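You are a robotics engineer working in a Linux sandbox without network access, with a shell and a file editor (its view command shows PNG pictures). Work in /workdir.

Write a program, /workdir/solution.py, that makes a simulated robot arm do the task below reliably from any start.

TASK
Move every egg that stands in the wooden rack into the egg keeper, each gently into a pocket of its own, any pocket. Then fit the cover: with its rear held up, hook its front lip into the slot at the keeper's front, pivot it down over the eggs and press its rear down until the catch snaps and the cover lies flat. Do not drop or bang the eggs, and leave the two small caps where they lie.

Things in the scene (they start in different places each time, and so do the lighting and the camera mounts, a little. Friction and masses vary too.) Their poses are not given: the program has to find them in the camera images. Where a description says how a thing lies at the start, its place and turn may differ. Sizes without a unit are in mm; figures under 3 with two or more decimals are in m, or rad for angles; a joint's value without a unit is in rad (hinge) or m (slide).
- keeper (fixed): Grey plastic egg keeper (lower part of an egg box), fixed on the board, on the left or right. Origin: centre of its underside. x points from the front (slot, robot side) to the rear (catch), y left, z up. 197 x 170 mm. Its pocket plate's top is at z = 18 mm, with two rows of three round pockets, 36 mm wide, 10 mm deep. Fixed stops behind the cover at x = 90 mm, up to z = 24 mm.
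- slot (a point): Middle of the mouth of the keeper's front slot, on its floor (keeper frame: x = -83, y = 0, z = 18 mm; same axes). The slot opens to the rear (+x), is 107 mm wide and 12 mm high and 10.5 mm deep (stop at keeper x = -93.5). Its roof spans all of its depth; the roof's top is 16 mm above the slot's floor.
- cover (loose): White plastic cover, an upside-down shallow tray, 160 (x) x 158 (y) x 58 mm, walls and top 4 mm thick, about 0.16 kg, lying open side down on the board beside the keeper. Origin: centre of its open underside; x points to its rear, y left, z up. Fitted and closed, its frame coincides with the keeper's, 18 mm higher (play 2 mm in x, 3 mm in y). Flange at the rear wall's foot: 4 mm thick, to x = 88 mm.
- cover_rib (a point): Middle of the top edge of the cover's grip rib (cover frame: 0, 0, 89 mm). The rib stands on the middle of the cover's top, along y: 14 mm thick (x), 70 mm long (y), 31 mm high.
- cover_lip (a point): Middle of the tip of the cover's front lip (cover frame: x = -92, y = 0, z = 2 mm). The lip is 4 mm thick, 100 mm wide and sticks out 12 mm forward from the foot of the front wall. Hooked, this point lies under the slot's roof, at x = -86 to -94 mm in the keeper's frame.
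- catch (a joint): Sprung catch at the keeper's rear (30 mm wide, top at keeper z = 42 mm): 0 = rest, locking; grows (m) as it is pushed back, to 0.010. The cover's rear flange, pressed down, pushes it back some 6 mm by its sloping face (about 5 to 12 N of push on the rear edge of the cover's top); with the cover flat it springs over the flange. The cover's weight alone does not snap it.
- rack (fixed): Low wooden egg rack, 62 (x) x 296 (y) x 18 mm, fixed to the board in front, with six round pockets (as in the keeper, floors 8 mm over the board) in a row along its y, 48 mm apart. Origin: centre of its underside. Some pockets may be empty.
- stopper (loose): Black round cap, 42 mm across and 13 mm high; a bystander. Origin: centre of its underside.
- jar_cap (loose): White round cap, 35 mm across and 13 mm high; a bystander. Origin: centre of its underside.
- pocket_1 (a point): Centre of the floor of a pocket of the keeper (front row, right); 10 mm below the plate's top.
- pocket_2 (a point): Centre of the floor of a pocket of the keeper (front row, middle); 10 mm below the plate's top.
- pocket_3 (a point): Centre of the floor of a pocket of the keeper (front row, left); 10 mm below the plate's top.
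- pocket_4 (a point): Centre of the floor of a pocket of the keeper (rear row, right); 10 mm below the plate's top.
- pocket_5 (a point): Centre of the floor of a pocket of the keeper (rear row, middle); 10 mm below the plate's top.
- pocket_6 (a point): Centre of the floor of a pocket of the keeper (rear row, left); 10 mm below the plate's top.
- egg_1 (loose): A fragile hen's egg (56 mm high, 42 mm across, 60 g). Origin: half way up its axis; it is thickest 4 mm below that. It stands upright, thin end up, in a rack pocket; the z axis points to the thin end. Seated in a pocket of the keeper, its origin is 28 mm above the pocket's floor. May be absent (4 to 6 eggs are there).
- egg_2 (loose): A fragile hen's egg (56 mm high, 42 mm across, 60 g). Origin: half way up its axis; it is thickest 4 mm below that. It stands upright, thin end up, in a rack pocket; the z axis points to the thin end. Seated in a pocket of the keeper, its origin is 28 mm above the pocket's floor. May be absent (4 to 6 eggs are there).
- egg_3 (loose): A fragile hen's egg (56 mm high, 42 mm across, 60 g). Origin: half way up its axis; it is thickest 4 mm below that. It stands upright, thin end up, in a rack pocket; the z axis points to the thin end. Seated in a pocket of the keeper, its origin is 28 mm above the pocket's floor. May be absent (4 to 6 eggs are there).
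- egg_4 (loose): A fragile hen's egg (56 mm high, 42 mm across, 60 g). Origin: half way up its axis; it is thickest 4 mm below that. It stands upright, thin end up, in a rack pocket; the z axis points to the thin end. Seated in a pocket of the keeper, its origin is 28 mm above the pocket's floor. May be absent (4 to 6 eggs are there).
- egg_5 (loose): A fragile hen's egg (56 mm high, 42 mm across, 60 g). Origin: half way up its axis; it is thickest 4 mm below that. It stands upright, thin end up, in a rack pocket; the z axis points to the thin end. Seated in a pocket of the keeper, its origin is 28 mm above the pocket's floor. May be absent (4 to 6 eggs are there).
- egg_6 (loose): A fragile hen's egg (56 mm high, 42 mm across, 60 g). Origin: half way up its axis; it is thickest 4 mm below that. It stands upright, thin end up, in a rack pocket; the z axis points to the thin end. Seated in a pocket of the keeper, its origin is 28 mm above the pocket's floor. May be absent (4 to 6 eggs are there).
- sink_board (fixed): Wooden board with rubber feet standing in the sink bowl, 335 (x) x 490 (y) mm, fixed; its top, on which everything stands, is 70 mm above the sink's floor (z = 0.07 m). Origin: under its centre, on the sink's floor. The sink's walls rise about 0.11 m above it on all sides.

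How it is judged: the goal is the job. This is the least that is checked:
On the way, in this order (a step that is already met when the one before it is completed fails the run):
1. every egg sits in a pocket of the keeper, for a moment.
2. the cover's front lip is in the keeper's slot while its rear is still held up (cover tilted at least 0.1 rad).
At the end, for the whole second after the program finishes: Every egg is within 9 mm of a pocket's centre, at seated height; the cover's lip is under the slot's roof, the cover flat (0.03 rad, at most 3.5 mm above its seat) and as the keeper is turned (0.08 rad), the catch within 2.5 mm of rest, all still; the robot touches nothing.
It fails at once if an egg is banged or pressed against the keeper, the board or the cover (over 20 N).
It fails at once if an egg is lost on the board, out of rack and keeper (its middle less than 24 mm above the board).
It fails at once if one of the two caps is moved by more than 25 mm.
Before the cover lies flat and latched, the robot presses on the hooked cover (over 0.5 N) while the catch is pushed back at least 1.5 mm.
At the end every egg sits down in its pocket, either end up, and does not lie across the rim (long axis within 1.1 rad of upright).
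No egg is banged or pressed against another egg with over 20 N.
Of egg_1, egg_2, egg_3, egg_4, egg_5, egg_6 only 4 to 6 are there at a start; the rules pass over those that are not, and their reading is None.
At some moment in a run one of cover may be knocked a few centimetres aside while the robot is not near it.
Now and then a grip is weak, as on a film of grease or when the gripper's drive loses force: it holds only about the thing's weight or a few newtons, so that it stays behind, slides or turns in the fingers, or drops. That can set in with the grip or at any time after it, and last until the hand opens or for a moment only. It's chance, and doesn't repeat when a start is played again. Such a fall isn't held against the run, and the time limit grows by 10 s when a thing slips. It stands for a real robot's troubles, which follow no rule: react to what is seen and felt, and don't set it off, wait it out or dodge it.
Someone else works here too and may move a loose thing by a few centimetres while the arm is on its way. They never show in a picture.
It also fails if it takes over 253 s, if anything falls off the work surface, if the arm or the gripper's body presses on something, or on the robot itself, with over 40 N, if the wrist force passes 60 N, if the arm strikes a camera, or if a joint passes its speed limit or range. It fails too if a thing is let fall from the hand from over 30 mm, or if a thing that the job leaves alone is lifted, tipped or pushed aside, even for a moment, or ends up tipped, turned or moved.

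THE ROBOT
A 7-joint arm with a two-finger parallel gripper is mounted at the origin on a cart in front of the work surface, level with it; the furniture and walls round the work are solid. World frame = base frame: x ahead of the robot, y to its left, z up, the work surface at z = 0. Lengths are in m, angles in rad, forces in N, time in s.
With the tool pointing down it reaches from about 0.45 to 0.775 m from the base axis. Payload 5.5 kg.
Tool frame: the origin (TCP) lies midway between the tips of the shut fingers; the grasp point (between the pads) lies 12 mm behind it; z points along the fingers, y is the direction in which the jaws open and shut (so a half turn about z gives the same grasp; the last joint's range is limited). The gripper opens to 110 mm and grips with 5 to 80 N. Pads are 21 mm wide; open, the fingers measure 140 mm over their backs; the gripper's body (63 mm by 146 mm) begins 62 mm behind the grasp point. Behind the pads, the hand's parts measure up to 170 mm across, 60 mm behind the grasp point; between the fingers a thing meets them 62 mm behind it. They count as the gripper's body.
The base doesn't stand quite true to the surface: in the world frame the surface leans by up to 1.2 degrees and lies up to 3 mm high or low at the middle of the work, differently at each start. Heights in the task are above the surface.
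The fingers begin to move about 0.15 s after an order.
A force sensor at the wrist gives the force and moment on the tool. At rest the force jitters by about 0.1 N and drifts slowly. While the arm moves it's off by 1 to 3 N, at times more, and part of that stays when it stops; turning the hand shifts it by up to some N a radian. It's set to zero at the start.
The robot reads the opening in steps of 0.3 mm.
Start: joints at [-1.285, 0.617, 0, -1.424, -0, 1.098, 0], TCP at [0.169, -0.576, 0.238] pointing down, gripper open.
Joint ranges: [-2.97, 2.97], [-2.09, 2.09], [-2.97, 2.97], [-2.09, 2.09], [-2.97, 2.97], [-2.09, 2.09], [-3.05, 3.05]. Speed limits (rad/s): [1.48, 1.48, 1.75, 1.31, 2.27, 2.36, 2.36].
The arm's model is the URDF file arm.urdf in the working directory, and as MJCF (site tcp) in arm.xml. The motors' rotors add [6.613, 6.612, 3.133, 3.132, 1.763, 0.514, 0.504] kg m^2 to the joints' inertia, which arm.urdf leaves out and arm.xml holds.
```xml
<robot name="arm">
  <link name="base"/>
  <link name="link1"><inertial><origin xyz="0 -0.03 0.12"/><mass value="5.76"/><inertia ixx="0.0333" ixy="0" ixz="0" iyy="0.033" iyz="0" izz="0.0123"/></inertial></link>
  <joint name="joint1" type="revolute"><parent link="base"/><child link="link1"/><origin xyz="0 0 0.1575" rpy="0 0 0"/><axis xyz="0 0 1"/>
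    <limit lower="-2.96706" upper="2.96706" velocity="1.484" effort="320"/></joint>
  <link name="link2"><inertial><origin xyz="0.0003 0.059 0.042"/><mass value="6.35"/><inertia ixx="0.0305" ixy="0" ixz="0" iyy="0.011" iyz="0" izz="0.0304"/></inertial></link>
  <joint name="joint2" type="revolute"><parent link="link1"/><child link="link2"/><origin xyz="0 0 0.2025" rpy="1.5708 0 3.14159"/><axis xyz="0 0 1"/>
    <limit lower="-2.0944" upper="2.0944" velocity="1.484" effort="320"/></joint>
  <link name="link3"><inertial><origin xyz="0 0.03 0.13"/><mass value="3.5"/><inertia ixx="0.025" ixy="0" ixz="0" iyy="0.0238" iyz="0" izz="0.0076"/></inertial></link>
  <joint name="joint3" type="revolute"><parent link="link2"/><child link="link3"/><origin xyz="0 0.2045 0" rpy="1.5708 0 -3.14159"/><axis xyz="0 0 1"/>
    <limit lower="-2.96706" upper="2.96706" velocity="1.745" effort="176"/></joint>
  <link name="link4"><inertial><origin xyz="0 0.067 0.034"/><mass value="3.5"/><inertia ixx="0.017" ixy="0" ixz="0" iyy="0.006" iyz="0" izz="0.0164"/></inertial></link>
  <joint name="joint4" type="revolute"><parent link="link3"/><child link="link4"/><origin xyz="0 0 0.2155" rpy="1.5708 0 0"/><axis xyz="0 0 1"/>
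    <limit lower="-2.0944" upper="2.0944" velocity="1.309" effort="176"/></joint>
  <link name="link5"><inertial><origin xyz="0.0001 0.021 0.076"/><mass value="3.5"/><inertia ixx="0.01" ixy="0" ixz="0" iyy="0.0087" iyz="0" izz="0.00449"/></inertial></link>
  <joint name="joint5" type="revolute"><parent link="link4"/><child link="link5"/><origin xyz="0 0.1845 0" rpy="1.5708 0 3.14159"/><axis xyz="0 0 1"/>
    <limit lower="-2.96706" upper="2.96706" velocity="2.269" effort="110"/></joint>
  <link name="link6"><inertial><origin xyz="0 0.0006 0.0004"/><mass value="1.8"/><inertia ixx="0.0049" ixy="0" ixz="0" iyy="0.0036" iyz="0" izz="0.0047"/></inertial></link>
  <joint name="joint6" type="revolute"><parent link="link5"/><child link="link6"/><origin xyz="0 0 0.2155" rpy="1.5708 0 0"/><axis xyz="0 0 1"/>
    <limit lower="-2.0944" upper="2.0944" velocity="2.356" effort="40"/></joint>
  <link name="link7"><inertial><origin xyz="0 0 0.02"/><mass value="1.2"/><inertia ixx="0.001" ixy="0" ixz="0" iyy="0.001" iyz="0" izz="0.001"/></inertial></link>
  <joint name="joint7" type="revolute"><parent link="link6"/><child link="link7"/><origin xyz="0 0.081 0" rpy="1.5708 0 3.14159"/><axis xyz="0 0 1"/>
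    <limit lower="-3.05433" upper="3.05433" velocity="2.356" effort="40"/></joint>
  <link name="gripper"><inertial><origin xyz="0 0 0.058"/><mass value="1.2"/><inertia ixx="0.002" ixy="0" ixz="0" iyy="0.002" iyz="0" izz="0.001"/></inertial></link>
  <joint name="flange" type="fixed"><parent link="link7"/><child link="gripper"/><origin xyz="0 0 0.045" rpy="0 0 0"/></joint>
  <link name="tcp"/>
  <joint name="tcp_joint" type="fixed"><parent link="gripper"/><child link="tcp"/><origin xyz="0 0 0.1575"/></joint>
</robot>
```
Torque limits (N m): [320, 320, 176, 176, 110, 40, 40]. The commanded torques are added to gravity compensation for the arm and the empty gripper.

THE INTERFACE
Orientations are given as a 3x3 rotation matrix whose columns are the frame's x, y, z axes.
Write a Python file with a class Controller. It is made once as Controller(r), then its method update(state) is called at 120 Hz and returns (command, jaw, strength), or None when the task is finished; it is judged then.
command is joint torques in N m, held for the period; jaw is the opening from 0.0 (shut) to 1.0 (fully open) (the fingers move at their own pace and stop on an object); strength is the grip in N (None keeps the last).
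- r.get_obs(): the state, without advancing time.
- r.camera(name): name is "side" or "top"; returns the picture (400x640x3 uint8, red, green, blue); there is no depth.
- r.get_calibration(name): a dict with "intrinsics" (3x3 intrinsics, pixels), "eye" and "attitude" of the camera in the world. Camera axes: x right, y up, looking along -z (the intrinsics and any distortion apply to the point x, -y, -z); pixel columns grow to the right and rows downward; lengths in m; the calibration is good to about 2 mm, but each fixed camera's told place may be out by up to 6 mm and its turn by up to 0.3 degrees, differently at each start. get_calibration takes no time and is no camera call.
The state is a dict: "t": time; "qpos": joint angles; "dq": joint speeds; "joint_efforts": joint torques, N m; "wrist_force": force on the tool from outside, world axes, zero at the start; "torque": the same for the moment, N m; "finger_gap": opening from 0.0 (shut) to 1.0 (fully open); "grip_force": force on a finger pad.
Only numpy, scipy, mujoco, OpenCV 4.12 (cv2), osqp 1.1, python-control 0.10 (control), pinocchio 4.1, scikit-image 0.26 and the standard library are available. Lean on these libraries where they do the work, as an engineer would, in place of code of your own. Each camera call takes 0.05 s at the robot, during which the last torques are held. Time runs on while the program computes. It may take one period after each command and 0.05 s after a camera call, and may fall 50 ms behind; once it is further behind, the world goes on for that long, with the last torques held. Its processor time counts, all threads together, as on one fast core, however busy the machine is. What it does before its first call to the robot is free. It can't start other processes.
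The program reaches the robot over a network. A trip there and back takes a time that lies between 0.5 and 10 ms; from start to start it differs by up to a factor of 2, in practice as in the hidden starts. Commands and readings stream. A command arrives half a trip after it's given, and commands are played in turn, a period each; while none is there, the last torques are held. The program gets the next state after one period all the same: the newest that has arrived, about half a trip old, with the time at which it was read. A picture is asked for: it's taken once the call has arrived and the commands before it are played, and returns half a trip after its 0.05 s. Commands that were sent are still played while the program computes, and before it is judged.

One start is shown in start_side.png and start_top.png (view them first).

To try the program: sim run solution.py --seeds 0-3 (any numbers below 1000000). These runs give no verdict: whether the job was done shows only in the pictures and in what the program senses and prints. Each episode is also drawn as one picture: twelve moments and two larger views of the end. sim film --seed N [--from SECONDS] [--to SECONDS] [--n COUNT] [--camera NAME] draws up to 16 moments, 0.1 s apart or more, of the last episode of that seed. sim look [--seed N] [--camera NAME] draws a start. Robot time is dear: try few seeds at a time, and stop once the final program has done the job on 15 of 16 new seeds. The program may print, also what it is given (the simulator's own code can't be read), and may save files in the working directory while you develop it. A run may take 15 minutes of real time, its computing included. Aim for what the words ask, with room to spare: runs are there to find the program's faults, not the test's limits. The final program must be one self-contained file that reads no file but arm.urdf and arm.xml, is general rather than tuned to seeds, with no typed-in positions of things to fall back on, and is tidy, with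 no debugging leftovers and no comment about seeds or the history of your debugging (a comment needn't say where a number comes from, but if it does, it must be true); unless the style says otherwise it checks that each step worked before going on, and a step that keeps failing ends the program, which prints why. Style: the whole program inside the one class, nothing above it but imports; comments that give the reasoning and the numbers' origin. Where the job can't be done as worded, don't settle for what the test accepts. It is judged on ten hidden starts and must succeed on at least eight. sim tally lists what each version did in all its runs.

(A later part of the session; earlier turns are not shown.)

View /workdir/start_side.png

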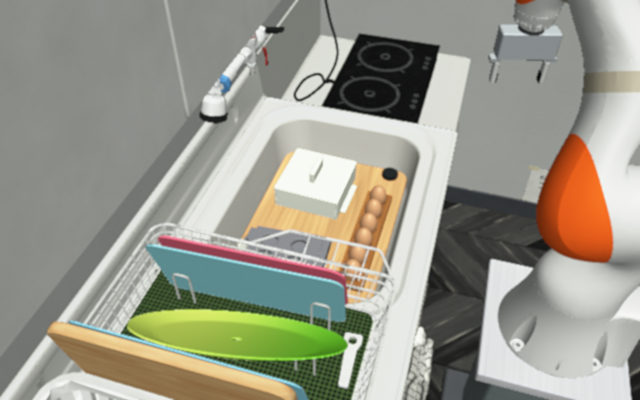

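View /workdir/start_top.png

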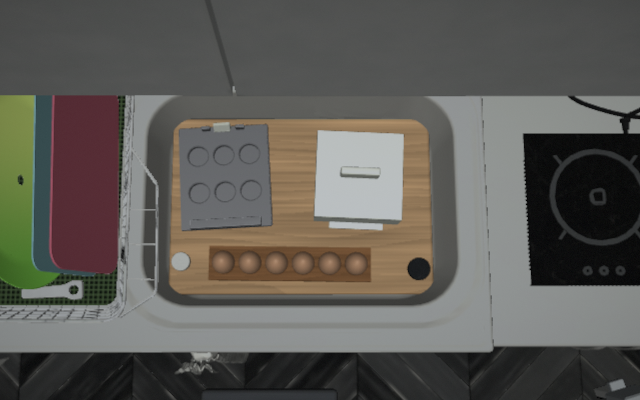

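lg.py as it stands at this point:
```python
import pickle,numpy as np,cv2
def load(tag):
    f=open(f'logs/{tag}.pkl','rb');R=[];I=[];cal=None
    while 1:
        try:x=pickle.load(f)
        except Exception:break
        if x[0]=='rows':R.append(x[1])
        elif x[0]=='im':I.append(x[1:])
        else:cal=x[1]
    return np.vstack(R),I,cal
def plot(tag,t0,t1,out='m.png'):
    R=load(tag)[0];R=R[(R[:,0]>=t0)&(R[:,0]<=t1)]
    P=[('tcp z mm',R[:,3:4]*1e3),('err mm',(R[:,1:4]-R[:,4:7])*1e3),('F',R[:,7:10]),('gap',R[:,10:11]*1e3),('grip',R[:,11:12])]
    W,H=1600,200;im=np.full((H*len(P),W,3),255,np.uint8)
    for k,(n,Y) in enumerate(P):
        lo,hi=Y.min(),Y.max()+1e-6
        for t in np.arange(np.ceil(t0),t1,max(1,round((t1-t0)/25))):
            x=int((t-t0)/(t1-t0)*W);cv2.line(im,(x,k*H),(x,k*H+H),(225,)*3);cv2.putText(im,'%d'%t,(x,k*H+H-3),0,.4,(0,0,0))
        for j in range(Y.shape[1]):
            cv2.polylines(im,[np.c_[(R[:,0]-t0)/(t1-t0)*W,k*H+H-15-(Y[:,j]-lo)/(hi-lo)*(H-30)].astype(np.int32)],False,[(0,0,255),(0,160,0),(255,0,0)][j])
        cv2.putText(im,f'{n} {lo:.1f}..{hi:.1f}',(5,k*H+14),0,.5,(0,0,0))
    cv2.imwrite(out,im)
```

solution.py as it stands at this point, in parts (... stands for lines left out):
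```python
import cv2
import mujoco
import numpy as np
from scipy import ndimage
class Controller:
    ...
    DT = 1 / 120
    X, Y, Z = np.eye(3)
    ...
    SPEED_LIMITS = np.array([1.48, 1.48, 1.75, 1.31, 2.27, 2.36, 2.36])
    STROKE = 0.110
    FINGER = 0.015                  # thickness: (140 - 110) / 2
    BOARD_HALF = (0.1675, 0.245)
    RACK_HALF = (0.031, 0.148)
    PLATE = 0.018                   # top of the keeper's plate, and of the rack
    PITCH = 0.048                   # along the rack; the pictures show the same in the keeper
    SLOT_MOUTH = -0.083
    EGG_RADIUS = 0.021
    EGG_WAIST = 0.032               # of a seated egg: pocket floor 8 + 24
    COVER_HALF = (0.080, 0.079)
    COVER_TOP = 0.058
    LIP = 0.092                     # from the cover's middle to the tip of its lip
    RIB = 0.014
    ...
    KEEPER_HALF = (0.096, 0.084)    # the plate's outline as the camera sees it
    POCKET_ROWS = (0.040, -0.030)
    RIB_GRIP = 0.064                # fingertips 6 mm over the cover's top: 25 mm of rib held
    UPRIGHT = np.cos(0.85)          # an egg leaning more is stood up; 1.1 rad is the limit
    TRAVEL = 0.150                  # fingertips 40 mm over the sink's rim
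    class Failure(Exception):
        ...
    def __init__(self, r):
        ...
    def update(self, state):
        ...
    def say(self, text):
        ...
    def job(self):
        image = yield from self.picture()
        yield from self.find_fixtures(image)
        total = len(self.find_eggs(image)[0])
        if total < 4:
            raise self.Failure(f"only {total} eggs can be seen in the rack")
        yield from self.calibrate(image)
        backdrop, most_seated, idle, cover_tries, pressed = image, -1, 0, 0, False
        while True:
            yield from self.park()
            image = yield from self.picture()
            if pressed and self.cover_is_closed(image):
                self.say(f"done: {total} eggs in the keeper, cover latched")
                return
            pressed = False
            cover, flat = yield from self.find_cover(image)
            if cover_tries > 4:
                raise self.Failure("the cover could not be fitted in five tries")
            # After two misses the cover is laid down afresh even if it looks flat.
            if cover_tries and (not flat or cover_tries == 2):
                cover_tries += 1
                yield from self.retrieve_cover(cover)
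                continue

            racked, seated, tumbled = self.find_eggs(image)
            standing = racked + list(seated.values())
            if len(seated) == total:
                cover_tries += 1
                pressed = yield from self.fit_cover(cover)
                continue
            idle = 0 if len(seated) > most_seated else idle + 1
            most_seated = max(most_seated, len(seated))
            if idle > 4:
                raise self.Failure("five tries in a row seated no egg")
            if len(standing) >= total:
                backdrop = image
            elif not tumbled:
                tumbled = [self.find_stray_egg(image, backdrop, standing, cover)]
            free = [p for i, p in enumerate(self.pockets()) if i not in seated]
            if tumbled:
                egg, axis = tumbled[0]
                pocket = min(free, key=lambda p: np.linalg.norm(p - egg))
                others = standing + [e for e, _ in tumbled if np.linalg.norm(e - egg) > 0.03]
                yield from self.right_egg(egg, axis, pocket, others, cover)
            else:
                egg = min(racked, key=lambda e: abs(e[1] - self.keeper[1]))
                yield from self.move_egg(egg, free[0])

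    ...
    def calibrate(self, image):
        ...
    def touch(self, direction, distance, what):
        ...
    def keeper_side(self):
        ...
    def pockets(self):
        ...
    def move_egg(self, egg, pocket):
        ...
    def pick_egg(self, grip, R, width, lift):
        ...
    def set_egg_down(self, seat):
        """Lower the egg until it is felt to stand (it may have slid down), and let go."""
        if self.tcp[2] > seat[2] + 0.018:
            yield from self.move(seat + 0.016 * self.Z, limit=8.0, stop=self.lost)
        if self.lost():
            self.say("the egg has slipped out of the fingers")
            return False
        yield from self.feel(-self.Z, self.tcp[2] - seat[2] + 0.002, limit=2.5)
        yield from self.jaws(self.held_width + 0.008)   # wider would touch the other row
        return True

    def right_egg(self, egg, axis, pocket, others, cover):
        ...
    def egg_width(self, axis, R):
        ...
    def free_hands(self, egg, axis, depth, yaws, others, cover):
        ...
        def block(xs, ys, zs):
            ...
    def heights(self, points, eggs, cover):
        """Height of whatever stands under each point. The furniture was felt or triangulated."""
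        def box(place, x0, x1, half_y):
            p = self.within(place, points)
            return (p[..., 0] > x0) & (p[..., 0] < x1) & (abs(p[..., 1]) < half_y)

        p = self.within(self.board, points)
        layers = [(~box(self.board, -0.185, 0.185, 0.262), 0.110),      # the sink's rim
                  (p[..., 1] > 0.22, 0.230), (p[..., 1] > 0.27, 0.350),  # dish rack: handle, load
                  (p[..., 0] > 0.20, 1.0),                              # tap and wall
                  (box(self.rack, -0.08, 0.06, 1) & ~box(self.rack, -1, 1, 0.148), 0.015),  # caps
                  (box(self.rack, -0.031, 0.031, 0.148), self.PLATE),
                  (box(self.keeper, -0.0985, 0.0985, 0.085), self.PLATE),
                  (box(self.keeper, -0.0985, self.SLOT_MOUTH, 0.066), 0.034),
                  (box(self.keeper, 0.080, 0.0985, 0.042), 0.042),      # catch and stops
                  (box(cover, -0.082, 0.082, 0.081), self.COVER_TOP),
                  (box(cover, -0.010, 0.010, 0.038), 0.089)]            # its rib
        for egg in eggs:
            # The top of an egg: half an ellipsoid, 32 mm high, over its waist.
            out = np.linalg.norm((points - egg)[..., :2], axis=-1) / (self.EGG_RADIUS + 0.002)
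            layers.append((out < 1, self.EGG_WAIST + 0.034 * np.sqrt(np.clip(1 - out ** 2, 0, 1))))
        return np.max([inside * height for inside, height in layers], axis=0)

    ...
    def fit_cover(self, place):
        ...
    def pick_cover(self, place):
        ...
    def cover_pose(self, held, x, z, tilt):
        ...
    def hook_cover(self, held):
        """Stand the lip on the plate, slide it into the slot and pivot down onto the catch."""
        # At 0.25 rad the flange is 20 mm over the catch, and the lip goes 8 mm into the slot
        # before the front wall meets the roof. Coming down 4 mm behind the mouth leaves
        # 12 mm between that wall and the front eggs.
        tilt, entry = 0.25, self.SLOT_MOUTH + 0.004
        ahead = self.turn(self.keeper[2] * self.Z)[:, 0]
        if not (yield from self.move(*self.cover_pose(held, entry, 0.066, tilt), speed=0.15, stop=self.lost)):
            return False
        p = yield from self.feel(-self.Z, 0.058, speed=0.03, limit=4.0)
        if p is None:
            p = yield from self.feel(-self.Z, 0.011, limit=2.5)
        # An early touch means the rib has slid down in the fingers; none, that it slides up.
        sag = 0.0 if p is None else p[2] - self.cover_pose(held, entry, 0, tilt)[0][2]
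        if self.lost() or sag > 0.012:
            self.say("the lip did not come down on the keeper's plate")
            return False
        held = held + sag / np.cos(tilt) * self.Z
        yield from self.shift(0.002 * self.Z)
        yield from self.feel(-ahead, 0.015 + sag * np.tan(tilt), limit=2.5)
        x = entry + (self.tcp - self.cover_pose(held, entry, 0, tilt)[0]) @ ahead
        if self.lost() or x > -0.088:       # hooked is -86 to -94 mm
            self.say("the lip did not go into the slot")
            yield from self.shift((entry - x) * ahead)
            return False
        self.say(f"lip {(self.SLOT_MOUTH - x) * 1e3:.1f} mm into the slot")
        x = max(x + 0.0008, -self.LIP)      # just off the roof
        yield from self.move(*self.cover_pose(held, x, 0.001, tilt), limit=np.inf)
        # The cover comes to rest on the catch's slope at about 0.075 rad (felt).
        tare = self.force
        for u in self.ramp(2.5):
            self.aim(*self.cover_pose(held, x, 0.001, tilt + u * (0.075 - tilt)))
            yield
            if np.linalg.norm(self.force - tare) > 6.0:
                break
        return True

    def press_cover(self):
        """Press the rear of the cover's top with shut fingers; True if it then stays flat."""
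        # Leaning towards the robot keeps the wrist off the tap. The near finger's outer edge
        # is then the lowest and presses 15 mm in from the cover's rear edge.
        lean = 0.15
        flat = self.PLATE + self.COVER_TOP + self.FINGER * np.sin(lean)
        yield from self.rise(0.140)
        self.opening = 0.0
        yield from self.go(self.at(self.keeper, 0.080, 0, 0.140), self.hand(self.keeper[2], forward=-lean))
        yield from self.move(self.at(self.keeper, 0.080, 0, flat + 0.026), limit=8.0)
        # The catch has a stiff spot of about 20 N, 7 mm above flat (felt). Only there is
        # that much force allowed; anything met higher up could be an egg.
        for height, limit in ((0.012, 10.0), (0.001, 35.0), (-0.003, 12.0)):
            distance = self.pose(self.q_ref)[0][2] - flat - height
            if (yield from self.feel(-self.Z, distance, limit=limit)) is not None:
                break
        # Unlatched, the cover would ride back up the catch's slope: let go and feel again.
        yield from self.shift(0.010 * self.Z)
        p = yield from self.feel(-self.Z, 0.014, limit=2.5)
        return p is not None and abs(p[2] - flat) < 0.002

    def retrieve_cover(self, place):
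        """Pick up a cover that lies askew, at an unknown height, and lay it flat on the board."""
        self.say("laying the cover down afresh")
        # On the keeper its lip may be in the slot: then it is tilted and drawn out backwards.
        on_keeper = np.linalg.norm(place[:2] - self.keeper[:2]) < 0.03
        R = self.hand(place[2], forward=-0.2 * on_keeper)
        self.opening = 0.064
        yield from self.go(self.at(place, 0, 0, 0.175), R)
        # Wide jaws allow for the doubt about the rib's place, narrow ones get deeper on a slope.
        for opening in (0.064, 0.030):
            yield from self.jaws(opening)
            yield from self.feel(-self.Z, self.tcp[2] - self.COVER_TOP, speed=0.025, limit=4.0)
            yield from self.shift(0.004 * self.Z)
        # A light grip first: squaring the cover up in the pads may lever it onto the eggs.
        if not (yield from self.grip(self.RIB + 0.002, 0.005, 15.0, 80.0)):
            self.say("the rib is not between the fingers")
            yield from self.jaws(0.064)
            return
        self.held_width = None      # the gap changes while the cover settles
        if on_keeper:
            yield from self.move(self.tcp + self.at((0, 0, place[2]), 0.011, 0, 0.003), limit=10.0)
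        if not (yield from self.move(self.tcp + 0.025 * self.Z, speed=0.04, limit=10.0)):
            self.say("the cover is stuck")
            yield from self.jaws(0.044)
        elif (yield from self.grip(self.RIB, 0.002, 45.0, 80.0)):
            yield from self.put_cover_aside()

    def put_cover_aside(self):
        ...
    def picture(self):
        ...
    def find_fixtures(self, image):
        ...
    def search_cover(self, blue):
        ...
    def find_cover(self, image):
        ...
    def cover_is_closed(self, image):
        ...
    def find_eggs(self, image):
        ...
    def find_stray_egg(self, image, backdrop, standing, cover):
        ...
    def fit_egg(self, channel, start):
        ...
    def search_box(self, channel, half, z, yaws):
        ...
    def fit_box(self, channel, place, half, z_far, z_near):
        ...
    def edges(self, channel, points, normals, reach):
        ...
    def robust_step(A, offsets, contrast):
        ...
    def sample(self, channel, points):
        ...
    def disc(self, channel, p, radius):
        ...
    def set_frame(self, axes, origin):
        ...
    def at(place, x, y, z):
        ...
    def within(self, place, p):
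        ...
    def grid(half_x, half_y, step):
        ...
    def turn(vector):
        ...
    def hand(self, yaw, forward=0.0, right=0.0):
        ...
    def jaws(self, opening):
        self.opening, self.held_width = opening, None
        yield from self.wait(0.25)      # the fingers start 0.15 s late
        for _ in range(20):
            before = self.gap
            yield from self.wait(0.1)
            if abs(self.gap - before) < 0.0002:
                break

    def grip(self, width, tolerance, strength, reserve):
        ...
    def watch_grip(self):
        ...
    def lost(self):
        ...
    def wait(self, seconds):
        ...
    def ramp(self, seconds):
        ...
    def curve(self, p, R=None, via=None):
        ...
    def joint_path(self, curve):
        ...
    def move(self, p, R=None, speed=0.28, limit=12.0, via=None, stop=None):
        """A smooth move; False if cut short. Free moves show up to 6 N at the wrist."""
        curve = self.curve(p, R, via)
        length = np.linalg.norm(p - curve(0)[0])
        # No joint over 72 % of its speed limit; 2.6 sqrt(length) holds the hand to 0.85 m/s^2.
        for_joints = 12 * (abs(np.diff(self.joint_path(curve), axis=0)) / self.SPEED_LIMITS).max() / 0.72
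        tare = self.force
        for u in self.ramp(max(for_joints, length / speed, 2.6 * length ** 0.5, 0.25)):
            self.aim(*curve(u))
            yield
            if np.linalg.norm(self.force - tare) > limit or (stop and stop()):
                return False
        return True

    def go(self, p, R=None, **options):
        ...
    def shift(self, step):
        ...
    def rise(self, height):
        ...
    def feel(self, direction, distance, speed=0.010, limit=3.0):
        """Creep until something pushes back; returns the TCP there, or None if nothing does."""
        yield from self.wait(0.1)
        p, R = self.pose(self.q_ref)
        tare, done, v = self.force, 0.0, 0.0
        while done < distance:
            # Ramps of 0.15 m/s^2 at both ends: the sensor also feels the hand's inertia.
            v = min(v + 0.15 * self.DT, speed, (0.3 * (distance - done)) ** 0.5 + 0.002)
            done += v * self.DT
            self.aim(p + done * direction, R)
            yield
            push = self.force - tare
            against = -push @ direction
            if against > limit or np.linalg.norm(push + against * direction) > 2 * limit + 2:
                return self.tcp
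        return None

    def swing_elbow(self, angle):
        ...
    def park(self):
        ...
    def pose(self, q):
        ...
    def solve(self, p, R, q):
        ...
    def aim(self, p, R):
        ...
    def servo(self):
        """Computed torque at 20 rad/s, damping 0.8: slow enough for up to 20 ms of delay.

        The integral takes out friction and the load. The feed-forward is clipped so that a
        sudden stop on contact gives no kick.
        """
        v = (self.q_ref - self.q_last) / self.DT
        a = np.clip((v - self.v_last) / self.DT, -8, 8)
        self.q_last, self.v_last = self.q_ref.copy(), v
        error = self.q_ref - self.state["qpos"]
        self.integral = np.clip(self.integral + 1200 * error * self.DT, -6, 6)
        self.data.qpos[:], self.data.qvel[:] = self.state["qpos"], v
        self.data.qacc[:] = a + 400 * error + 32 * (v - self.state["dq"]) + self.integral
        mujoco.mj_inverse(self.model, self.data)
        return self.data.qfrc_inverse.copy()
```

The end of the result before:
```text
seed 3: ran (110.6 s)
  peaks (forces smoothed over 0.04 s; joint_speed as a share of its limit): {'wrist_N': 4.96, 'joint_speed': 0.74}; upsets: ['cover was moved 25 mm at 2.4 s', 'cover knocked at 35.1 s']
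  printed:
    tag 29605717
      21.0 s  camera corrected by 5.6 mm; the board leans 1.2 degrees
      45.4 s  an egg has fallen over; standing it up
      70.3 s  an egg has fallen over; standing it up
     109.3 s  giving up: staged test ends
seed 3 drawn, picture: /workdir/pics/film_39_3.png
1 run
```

```bash
cd /workdir; python -c "
from lg import *
A=load('29605717')[1]
print([round(b[0]) for b in A])
ims=[a[1] for a in A[3:]]; ims=ims[:3]+ims[-1:]
cv2.imwrite('m.png',np.vstack([np.hstack([cv2.resize(i[70:330,150:490,::-1],None,fx=2.2,fy=2.2,interpolation=2) for i in ims[k:k+2]]) for k in (0,2)]))
plot('29605717',44,88,'m2.png')"
```

View /workdir/m.png

```text
[0, 23, 35, 45, 70, 85, 97, 109]
```

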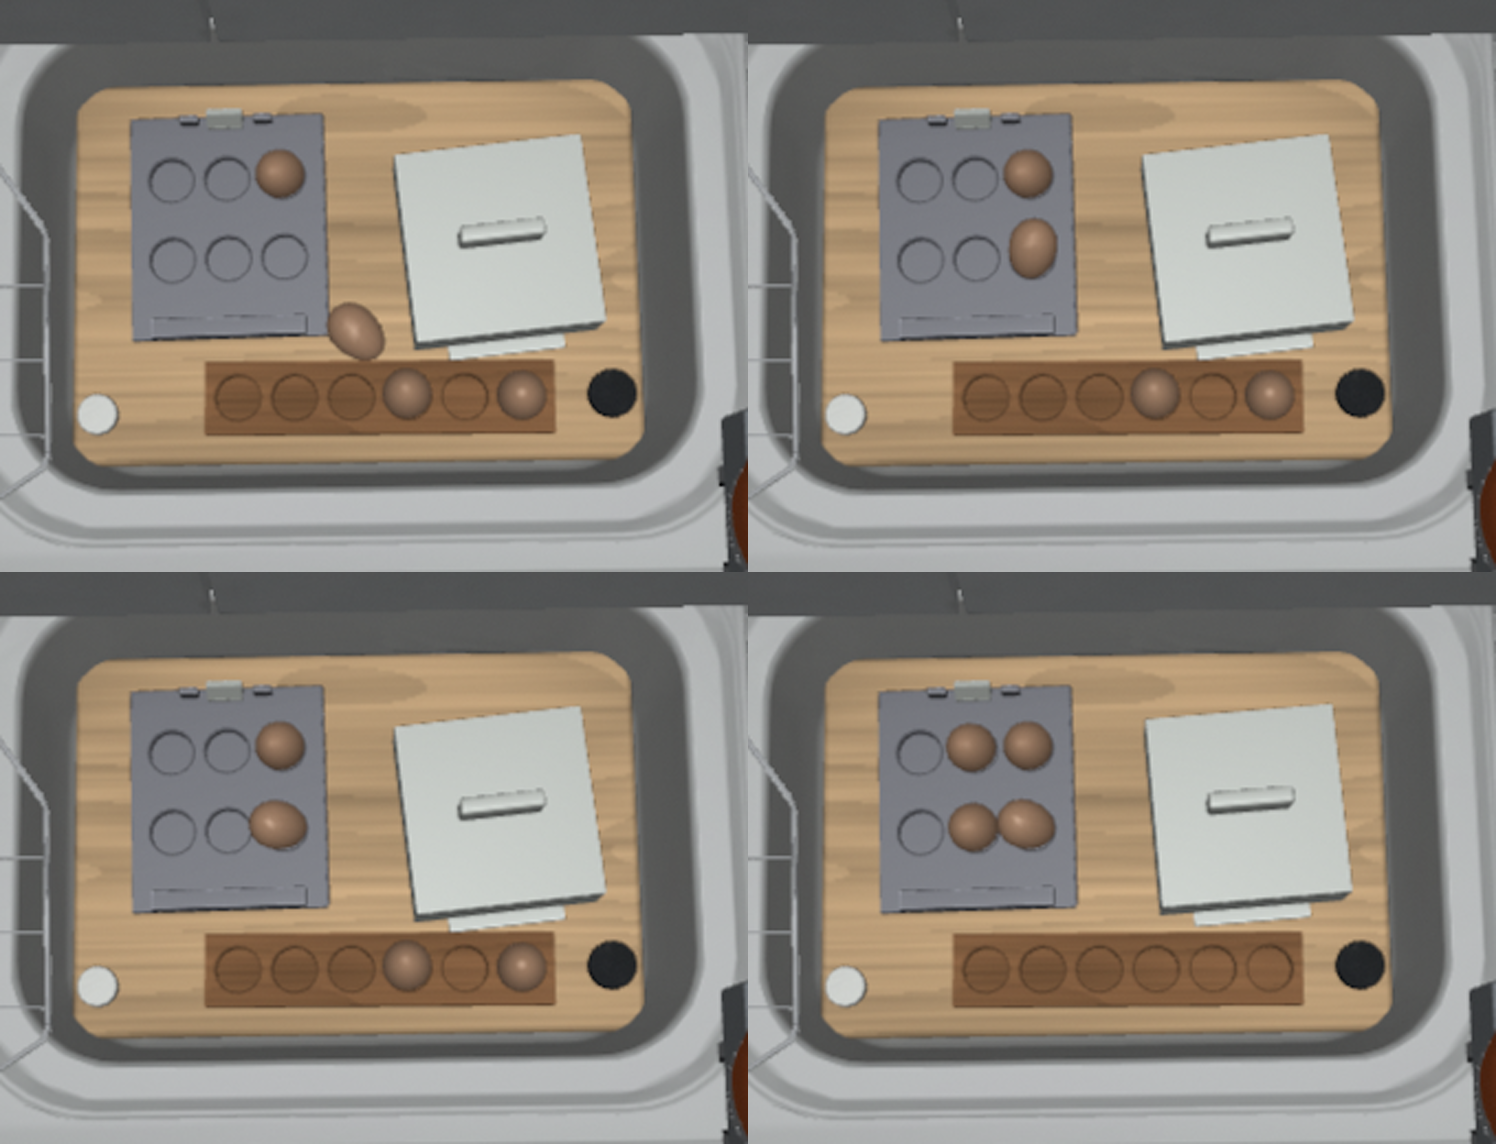

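```bash
cd /workdir; python -c "
from lg import *
import glob
from scipy.signal import welch
np.set_printoptions(precision=2,suppress=True,linewidth=200)
for f in glob.glob('logs/*.pkl'):
  R=load(f[5:-4])[0];F=R[:,7:10]-np.c_[[np.convolve(R[:,k],np.ones(9)/9,'same') for k in (7,8,9)]].T
  e=np.sqrt(np.convolve((F**2).sum(1),np.ones(60)/60,'same'));fr,P=welch(F,120,axis=0,nperseg=128)
  print(f,np.percentile(e,[50,90,99]),fr[P.argmax(0)])
plot('29821080',84,86,'m.png');plot('29821080',101,104,'m2.png')
cv2.imwrite('m.png',np.vstack([cv2.imread(n)[200:600] for n in('m.png','m2.png')]))"
```

View /workdir/m.png

```text
logs/31045257.pkl [0.54 0.93 2.91] [15.   30.   14.06]
logs/28626107.pkl [0.53 0.94 2.96] [18.75 30.   15.94]
logs/34619662.pkl [0.48 0.85 2.28] [15.   16.88 14.06]
logs/29605717.pkl [0.48 0.83 1.48] [15.94 11.25 16.88]
logs/30409403.pkl [0.47 0.83 2.21] [18.75 17.81 15.94]
logs/29821080.pkl [0.53 0.9  2.53] [30. 30. 30.]
logs/27022316.pkl [0.47 0.84 2.25] [16.88 14.06 14.06]
logs/34064828.pkl [0.47 0.87 2.23] [17.81 15.94 15.  ]
logs/32358548.pkl [0.58 0.93 9.37] [29.06 29.06 20.62]
```

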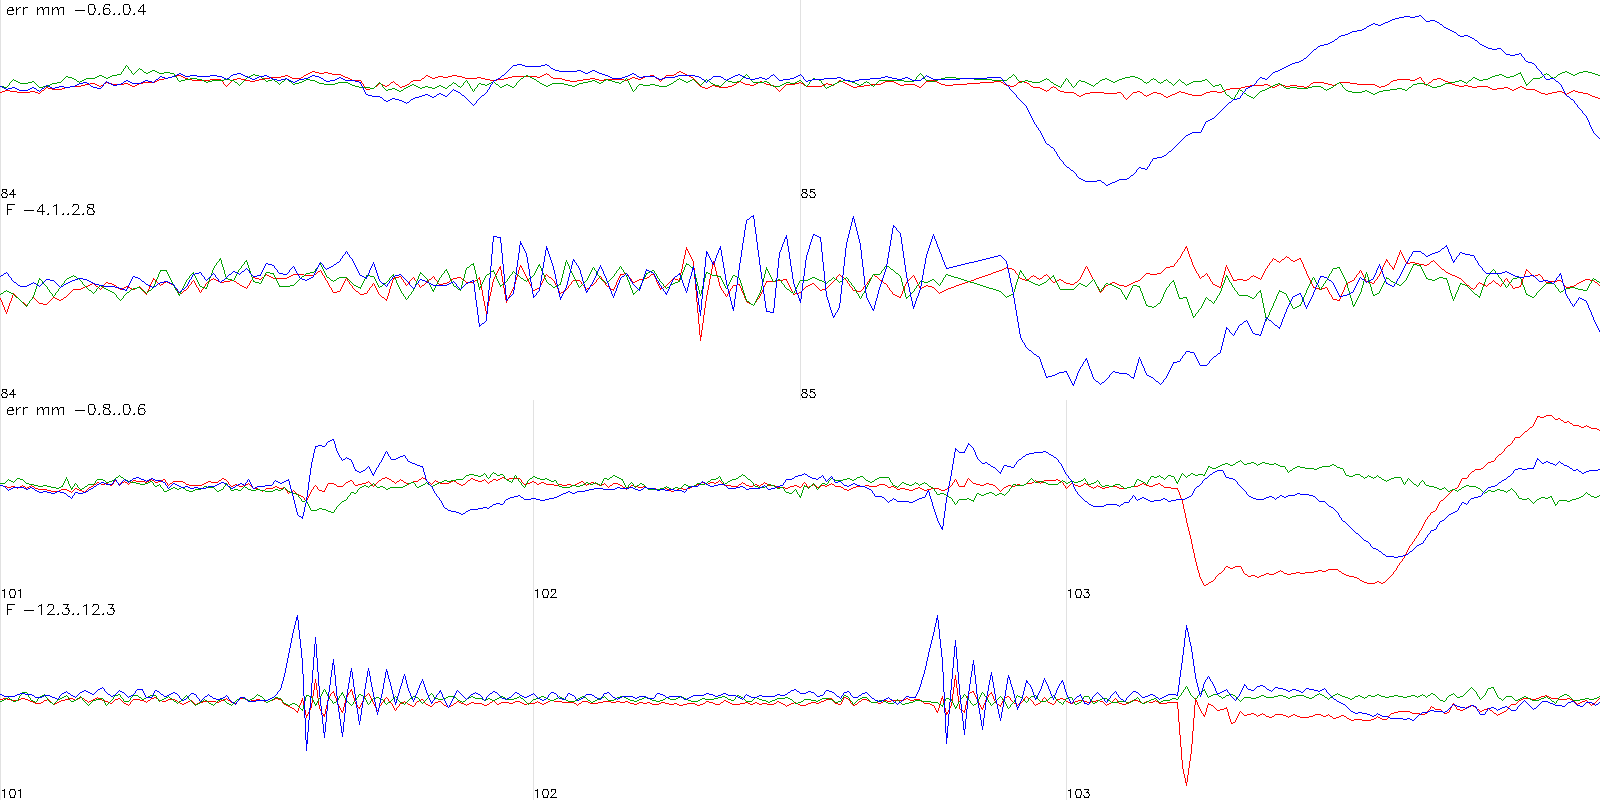

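```bash
cd /workdir; python - <<'E'
s=open('solution.py').read()
def rep(a,b):
    global s
    assert s.count(a)==1,(a,s.count(a)); s=s.replace(a,b)
a=s.index("        backdrop, most_seated, idle,"); b=s.index("            idle = 0 if len(seated)")
s=s[:a]+'''        backdrop = image                    # the last picture with no egg astray
        most_seated, idle = -1, 0           # progress with the eggs; tries since it last grew
        cover_tries, misses, pressed = 0, 0, False
        while True:
            yield from self.park()
            image = yield from self.picture()
            if pressed and self.cover_is_closed(image):
                self.say(f"done: {total} eggs in the keeper, cover latched")
                return
            if cover_tries > 5:
                raise self.Failure("the cover could not be fitted in six tries")
            cover, flat = yield from self.find_cover(image)
            # After two misses in a row the cover is laid down afresh even if it looks flat.
            if cover_tries and (not flat or misses == 2):
                cover_tries, misses, pressed = cover_tries + 1, 0, False
                yield from self.retrieve_cover(cover)
                continue

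            racked, seated, tumbled = self.find_eggs(image)
            standing = racked + list(seated.values())
            if len(seated) >= total and not racked and not tumbled:
                cover_tries, misses = cover_tries + 1, misses + 1
                pressed = yield from self.fit_cover(cover)
                continue
'''+s[b:]
rep('''        yield from self.feel(-self.Z, self.tcp[2] - seat[2] + 0.002, limit=2.5)
''','''        # A push felt higher up than the egg can slide is no reason to let go.
        for _ in range(3):
            yield from self.feel(-self.Z, self.tcp[2] - seat[2] + 0.002, limit=2.5)
            if self.tcp[2] < seat[2] + 0.014:
                break
            yield from self.shift(0.002 * self.Z)
        else:
            raise self.Failure("something is in the way under the egg")
''')
rep('''        if not (yield from self.move(self.tcp + 0.025 * self.Z, speed=0.04, limit=10.0)):
            self.say("the cover is stuck")
            yield from self.jaws(0.044)
        elif (yield from self.grip(self.RIB, 0.002, 45.0, 80.0)):
            yield from self.put_cover_aside()
''','''        start = self.tcp
        if ((yield from self.move(start + 0.025 * self.Z, speed=0.04, limit=10.0))
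                and (yield from self.grip(self.RIB, 0.002, 45.0, 80.0))):
            yield from self.put_cover_aside()
        else:
            self.say("the cover did not come up")
            yield from self.feel(-self.Z, self.tcp[2] - start[2], speed=0.02, limit=4.0)
            yield from self.jaws(0.044)
''')
rep('''            if np.linalg.norm(self.force - tare) > limit or (stop and stop()):
                return False
''','''            if np.linalg.norm(self.force - tare) > limit:
                return False
            if stop and stop():
                yield from self.wait(0.3)       # lets the arm come to rest
                return False
''')
rep('''        yield from self.wait(0.1)
        p, R = self.pose(self.q_ref)
        tare, done, v = self.force, 0.0, 0.0
''','''        tare = np.zeros(3)
        for _ in range(16):     # four cycles of the 30 Hz ringing that follows a stop
            yield
            tare += self.force / 16
        p, R = self.pose(self.q_ref)
        done, v = 0.0, 0.0
''')
rep("/ self.DT, -8, 8)","/ self.DT, -4, 4)")
rep("sudden stop on contact gives no kick","sudden stop on contact gives little kick")
open('solution.py','w').write(s)
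E
sim run solution.py --seeds 100-107
```

```text
seed 100: ran (99.36 s)
  peaks (forces smoothed over 0.04 s; joint_speed as a share of its limit): {'wrist_N': 19.88, 'joint_speed': 0.75}; upsets: ['cover knocked at 19.9 s']
  printed:
      20.7 s  camera corrected by 9.1 mm; the board leans 0.7 degrees
      65.3 s  the grip is weak
      85.7 s  lip 9.4 mm into the slot
      98.0 s  done: 4 eggs in the keeper, cover latched
seed 101: ran (113.07 s)
  peaks (forces smoothed over 0.04 s; joint_speed as a share of its limit): {'wrist_N': 19.6, 'joint_speed': 0.74}; upsets: ['cover knocked at 29.1 s']
  printed:
      21.1 s  camera corrected by 1.8 mm; the board leans 1.2 degrees
      99.1 s  lip 9.0 mm into the slot
     111.7 s  done: 5 eggs in the keeper, cover latched
seed 102: ran (138.33 s)
  peaks (forces smoothed over 0.04 s; joint_speed as a share of its limit): {'wrist_N': 20.03, 'joint_speed': 0.75}; upsets: ['cover was moved 26 mm at 3.6 s', 'cover knocked at 49.7 s']
  printed:
      20.1 s  camera corrected by 7.8 mm; the board leans 0.7 degrees
      38.0 s  the grip is weak
      69.6 s  the grip is weak
     124.7 s  lip 9.2 mm into the slot
     137.0 s  done: 6 eggs in the keeper, cover latched
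seed 103: ran (134.84 s)
  peaks (forces smoothed over 0.04 s; joint_speed as a share of its limit): {'wrist_N': 18.75, 'joint_speed': 0.74}; upsets: ['cover was moved 18 mm at 2.6 s', 'cover knocked at 31.7 s']
  printed:
      22.6 s  camera corrected by 10.4 mm; the board leans 0.5 degrees
      53.8 s  the grip is weak
     120.9 s  lip 9.1 mm into the slot
     133.5 s  done: 6 eggs in the keeper, cover latched
seed 104: ran (96.9 s)
  peaks (forces smoothed over 0.04 s; joint_speed as a share of its limit): {'wrist_N': 20.01, 'joint_speed': 0.75}; upsets: ['cover knocked at 30.4 s']
  printed:
      18.9 s  camera corrected by 7.8 mm; the board leans 0.8 degrees
      83.2 s  lip 9.3 mm into the slot
      95.5 s  done: 4 eggs in the keeper, cover latched
seed 105: ran (101.42 s)
  peaks (forces smoothed over 0.04 s; joint_speed as a share of its limit): {'wrist_N': 19.46, 'joint_speed': 0.74}; upsets: ['cover was moved 29 mm at 17.8 s', 'cover knocked at 42.6 s']
  printed:
      22.1 s  camera corrected by 8.8 mm; the board leans 0.5 degrees
      87.8 s  lip 9.2 mm into the slot
     100.1 s  done: 4 eggs in the keeper, cover latched
seed 106: ran (113.32 s)
  peaks (forces smoothed over 0.04 s; joint_speed as a share of its limit): {'wrist_N': 19.76, 'joint_speed': 0.75}; upsets: ['cover knocked at 47.2 s']
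  printed:
      21.1 s  camera corrected by 6.3 mm; the board leans 0.9 degrees
      99.4 s  lip 8.9 mm into the slot
     112.0 s  done: 5 eggs in the keeper, cover latched
seed 107: ran (105.22 s)
  peaks (forces smoothed over 0.04 s; joint_speed as a share of its limit): {'wrist_N': 19.81, 'joint_speed': 0.75}; upsets: ['cover knocked at 19.0 s']
  printed:
      19.9 s  camera corrected by 6.4 mm; the board leans 0.5 degrees
      38.0 s  the grip is weak
      91.5 s  lip 9.3 mm into the slot
     103.9 s  done: 4 eggs in the keeper, cover latched
seed 100 drawn, picture: /workdir/pics/film_47_100.png
seed 101 drawn, picture: /workdir/pics/film_47_101.png
seed 102 drawn, picture: /workdir/pics/film_47_102.png
seed 103 drawn, picture: /workdir/pics/film_47_103.png
seed 104 drawn, picture: /workdir/pics/film_47_104.png
seed 105 drawn, picture: /workdir/pics/film_47_105.png
seed 106 drawn, picture: /workdir/pics/film_47_106.png
seed 107 drawn, picture: /workdir/pics/film_47_107.png
8 run
```

```bash
cd /workdir; cp solution.py v2.py; python - <<'E'
import ast
s=open('solution.py').read()
def rep(a,b):
    global s
    assert s.count(a)==1,(a,s.count(a)); s=s.replace(a,b)
rep("under each point. The furniture was felt or triangulated.","under each point; the furniture's figures are estimates.")
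rep("the lip goes 8 mm into the slot","the lip goes 9 mm into the slot")
rep("2.6 sqrt(length) holds the hand to 0.85 m/s^2.","2.6 sqrt(length) s keeps to about 0.85 m/s^2.")
rep("Only there is\n        # that much force allowed;","Only near it is\n        # that much force allowed;")
open('solution.py','w').write(s)
def code(t):
    t=ast.parse(t)
    for n in ast.walk(t):
        if isinstance(n,(ast.FunctionDef,ast.ClassDef)) and ast.get_docstring(n): n.body[0].value.value=''
    return ast.dump(t)
print('same code',code(s)==code(open('v2.py').read()))
E
sim run solution.py --seeds 108-115
```

```text
same code True
seed 108: ran (129.92 s)
  peaks (forces smoothed over 0.04 s; joint_speed as a share of its limit): {'wrist_N': 20.74, 'joint_speed': 0.75}; upsets: ['cover was moved 27 mm at 2.9 s', 'cover knocked at 31.9 s']
  printed:
      20.2 s  camera corrected by 4.0 mm; the board leans 1.1 degrees
      38.1 s  the grip is weak
     116.3 s  lip 9.0 mm into the slot
     128.6 s  done: 6 eggs in the keeper, cover latched
seed 109: ran (99.53 s)
  peaks (forces smoothed over 0.04 s; joint_speed as a share of its limit): {'wrist_N': 20.32, 'joint_speed': 0.75}
  printed:
      21.3 s  camera corrected by 10.4 mm; the board leans 1.1 degrees
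      85.7 s  lip 9.1 mm into the slot
      98.2 s  done: 4 eggs in the keeper, cover latched
seed 110: ran (108.49 s)
  peaks (forces smoothed over 0.04 s; joint_speed as a share of its limit): {'wrist_N': 19.5, 'joint_speed': 0.74}; upsets: ['cover knocked at 39.2 s']
  printed:
      19.8 s  camera corrected by 11.0 mm; the board leans 1.1 degrees
      62.9 s  the grip is weak
      94.5 s  lip 8.9 mm into the slot
     107.1 s  done: 4 eggs in the keeper, cover latched
seed 111: ran (122.87 s)
  peaks (forces smoothed over 0.04 s; joint_speed as a share of its limit): {'wrist_N': 20.44, 'joint_speed': 0.75}; upsets: ['cover knocked at 22.0 s']
  printed:
      20.8 s  camera corrected by 7.3 mm; the board leans 0.5 degrees
      28.9 s  the grip is weak
     109.2 s  lip 9.1 mm into the slot
     121.5 s  done: 6 eggs in the keeper, cover latched
seed 112: ran (112.43 s)
  peaks (forces smoothed over 0.04 s; joint_speed as a share of its limit): {'wrist_N': 19.72, 'joint_speed': 0.75}; upsets: ['cover knocked at 29.7 s']
  printed:
      22.7 s  camera corrected by 8.6 mm; the board leans 0.9 degrees
      98.8 s  lip 9.0 mm into the slot
     111.1 s  done: 5 eggs in the keeper, cover latched
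seed 113: ran (138.21 s)
  peaks (forces smoothed over 0.04 s; joint_speed as a share of its limit): {'wrist_N': 18.44, 'joint_speed': 0.75}
  printed:
      19.5 s  camera corrected by 5.8 mm; the board leans 0.4 degrees
      74.3 s  the grip is weak
      85.7 s  the grip is weak
      91.4 s  laying the cover down afresh
     124.6 s  lip 9.2 mm into the slot
     136.9 s  done: 4 eggs in the keeper, cover latched
seed 114: ran (100.52 s)
  peaks (forces smoothed over 0.04 s; joint_speed as a share of its limit): {'wrist_N': 19.36, 'joint_speed': 0.74}; upsets: ['cover knocked at 46.5 s']
  printed:
      20.9 s  camera corrected by 11.0 mm; the board leans 0.9 degrees
      86.5 s  lip 9.0 mm into the slot
      99.2 s  done: 4 eggs in the keeper, cover latched
seed 115: ran (120.44 s)
  peaks (forces smoothed over 0.04 s; joint_speed as a share of its limit): {'wrist_N': 20.18, 'joint_speed': 0.75}; upsets: ['cover knocked at 8.2 s']
  printed:
      20.4 s  camera corrected by 4.6 mm; the board leans 0.5 degrees
      64.6 s  the grip is weak
      76.0 s  the grip is weak
     106.5 s  lip 9.2 mm into the slot
     119.1 s  done: 5 eggs in the keeper, cover latched
seed 108 drawn, picture: /workdir/pics/film_55_108.png
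seed 109 drawn, picture: /workdir/pics/film_55_109.png
seed 110 drawn, picture: /workdir/pics/film_55_110.png
seed 111 drawn, picture: /workdir/pics/film_55_111.png
seed 112 drawn, picture: /workdir/pics/film_55_112.png
seed 113 drawn, picture: /workdir/pics/film_55_113.png
seed 114 drawn, picture: /workdir/pics/film_55_114.png
seed 115 drawn, picture: /workdir/pics/film_55_115.png
8 run
```

```bash
cd /workdir; python -c "
import cv2,numpy as np,glob
ims=[]
for s in range(100,116):
    i=cv2.imread(glob.glob(f'pics/film_*_{s}.png')[0])[755:1035,115:505].copy();cv2.putText(i,str(s),(3,16),0,.6,(0,255,255),2);ims.append(i)
cv2.imwrite('m.png',np.vstack([np.hstack(ims[k:k+4]) for k in range(0,16,4)]))"; sim tally | tail -20; mkdir -p dev; mv dev*.py ex* base.py grab.py t?.py u.py v1.py v2.py vis.py lg.py *.txt data logs dev/; ls
```

View /workdir/m.png

```text
versions 1-1: 2 runs
version 2, grab.py: 24 runs, on seeds 0-23; peak wrist force 0 N, highest fall 0 mm, largest shift of a thing to be left alone 0 mm
version 3, ex.py: 1 runs, on seeds 0; peak wrist force 11 N, highest fall 0 mm, largest shift of a thing to be left alone 0 mm
version 4, dev.py: 1 runs, on seeds 0; peak wrist force 22 N, highest fall 4 mm, largest shift of a thing to be left alone 0 mm
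version 5, dev.py: 2 runs, on seeds 1-2; peak wrist force 23 N, highest fall 0 mm, largest shift of a thing to be left alone 0 mm
version 6, dev.py: 4 runs, on seeds 7,13-14,18; peak wrist force 20 N, highest fall 0 mm, largest shift of a thing to be left alone 0 mm
version 7, devA.py: 1 runs, on seeds 3; peak wrist force 5 N, highest fall 9 mm, largest shift of a thing to be left alone 0 mm
version 8, devB.py: 1 runs, on seeds 15; peak wrist force 8 N, highest fall 7 mm, largest shift of a thing to be left alone 0 mm
version 9, devA.py: 1 runs, on seeds 3; peak wrist force 5 N, highest fall 7 mm, largest shift of a thing to be left alone 0 mm
version 10, devB.py: 1 runs, on seeds 15; peak wrist force 20 N, highest fall 7 mm, largest shift of a thing to be left alone 0 mm
version 11, devA.py: 1 runs, on seeds 3; peak wrist force 5 N, highest fall 7 mm, largest shift of a thing to be left alone 0 mm
version 12, solution.py: 8 runs, on seeds 100-107; peak wrist force 20 N, highest fall 0 mm, largest shift of a thing to be left alone 0 mm
version 13, solution.py as it stands: 8 runs, on seeds 108-115; peak wrist force 21 N, highest fall 0 mm, largest shift of a thing to be left alone 0 mm
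arm.urdf
arm.xml
dev
m.png
m2.png
m3.png
m4.png
pics
solution.py
start_side.png
start_top.png
mv: cannot stat 'ex1.txt': No such file or directory
```

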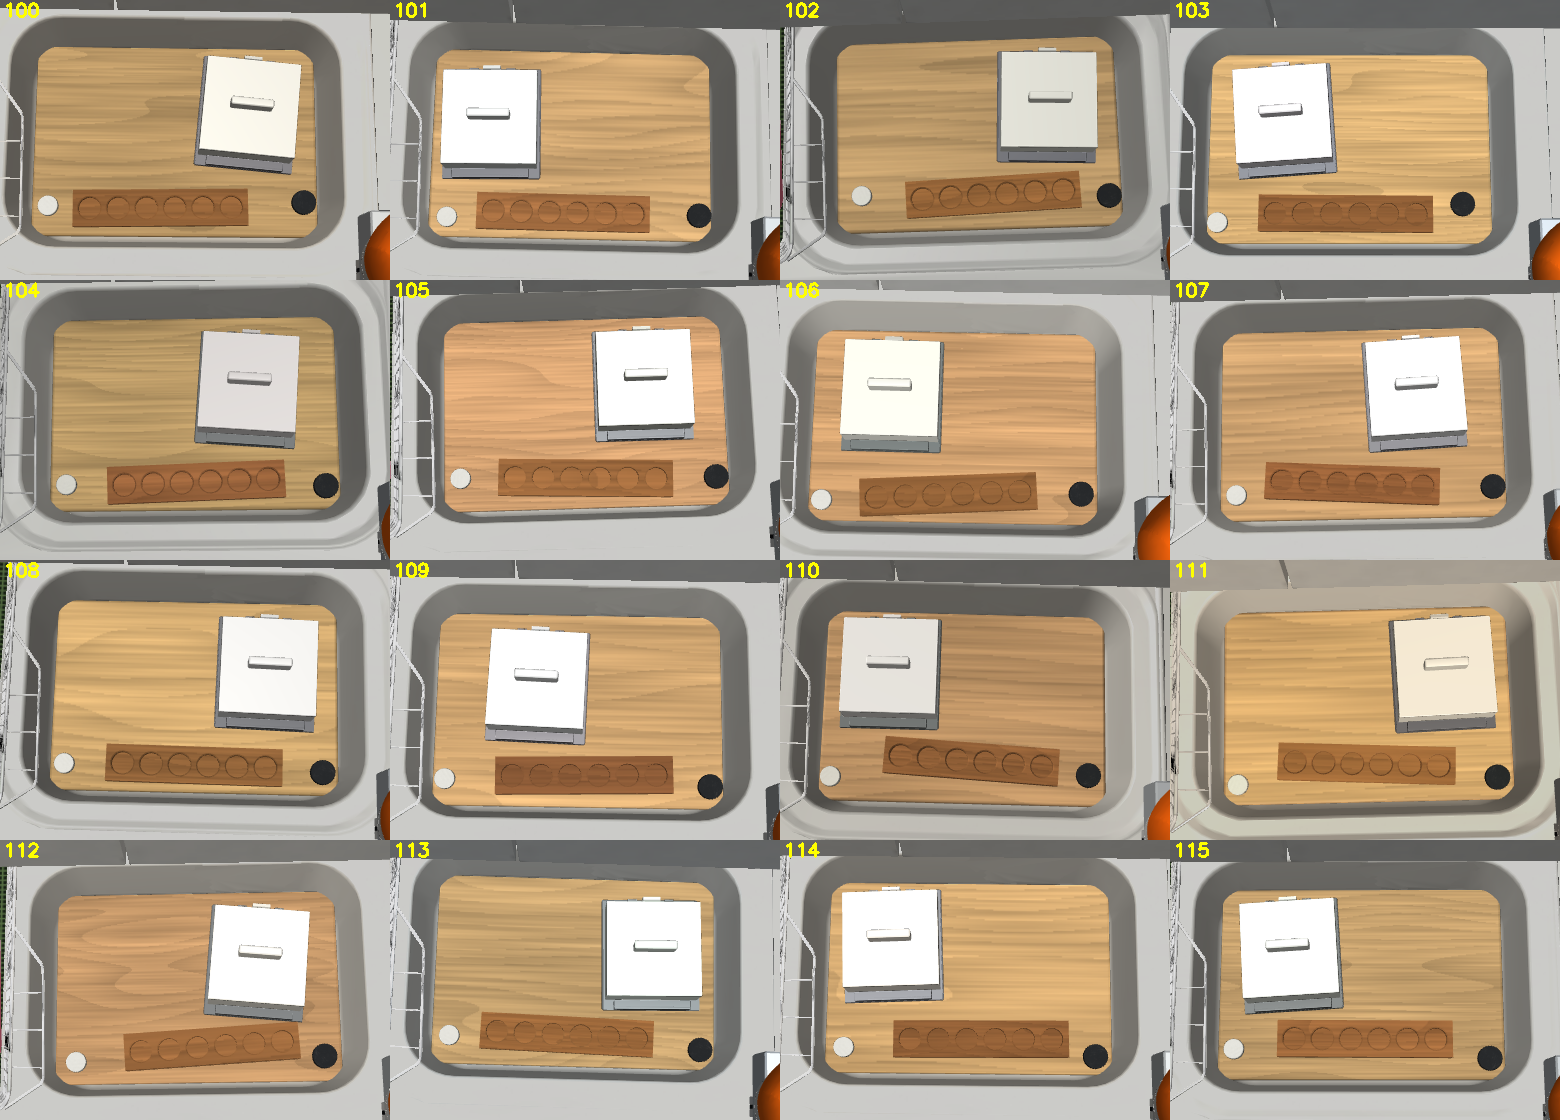

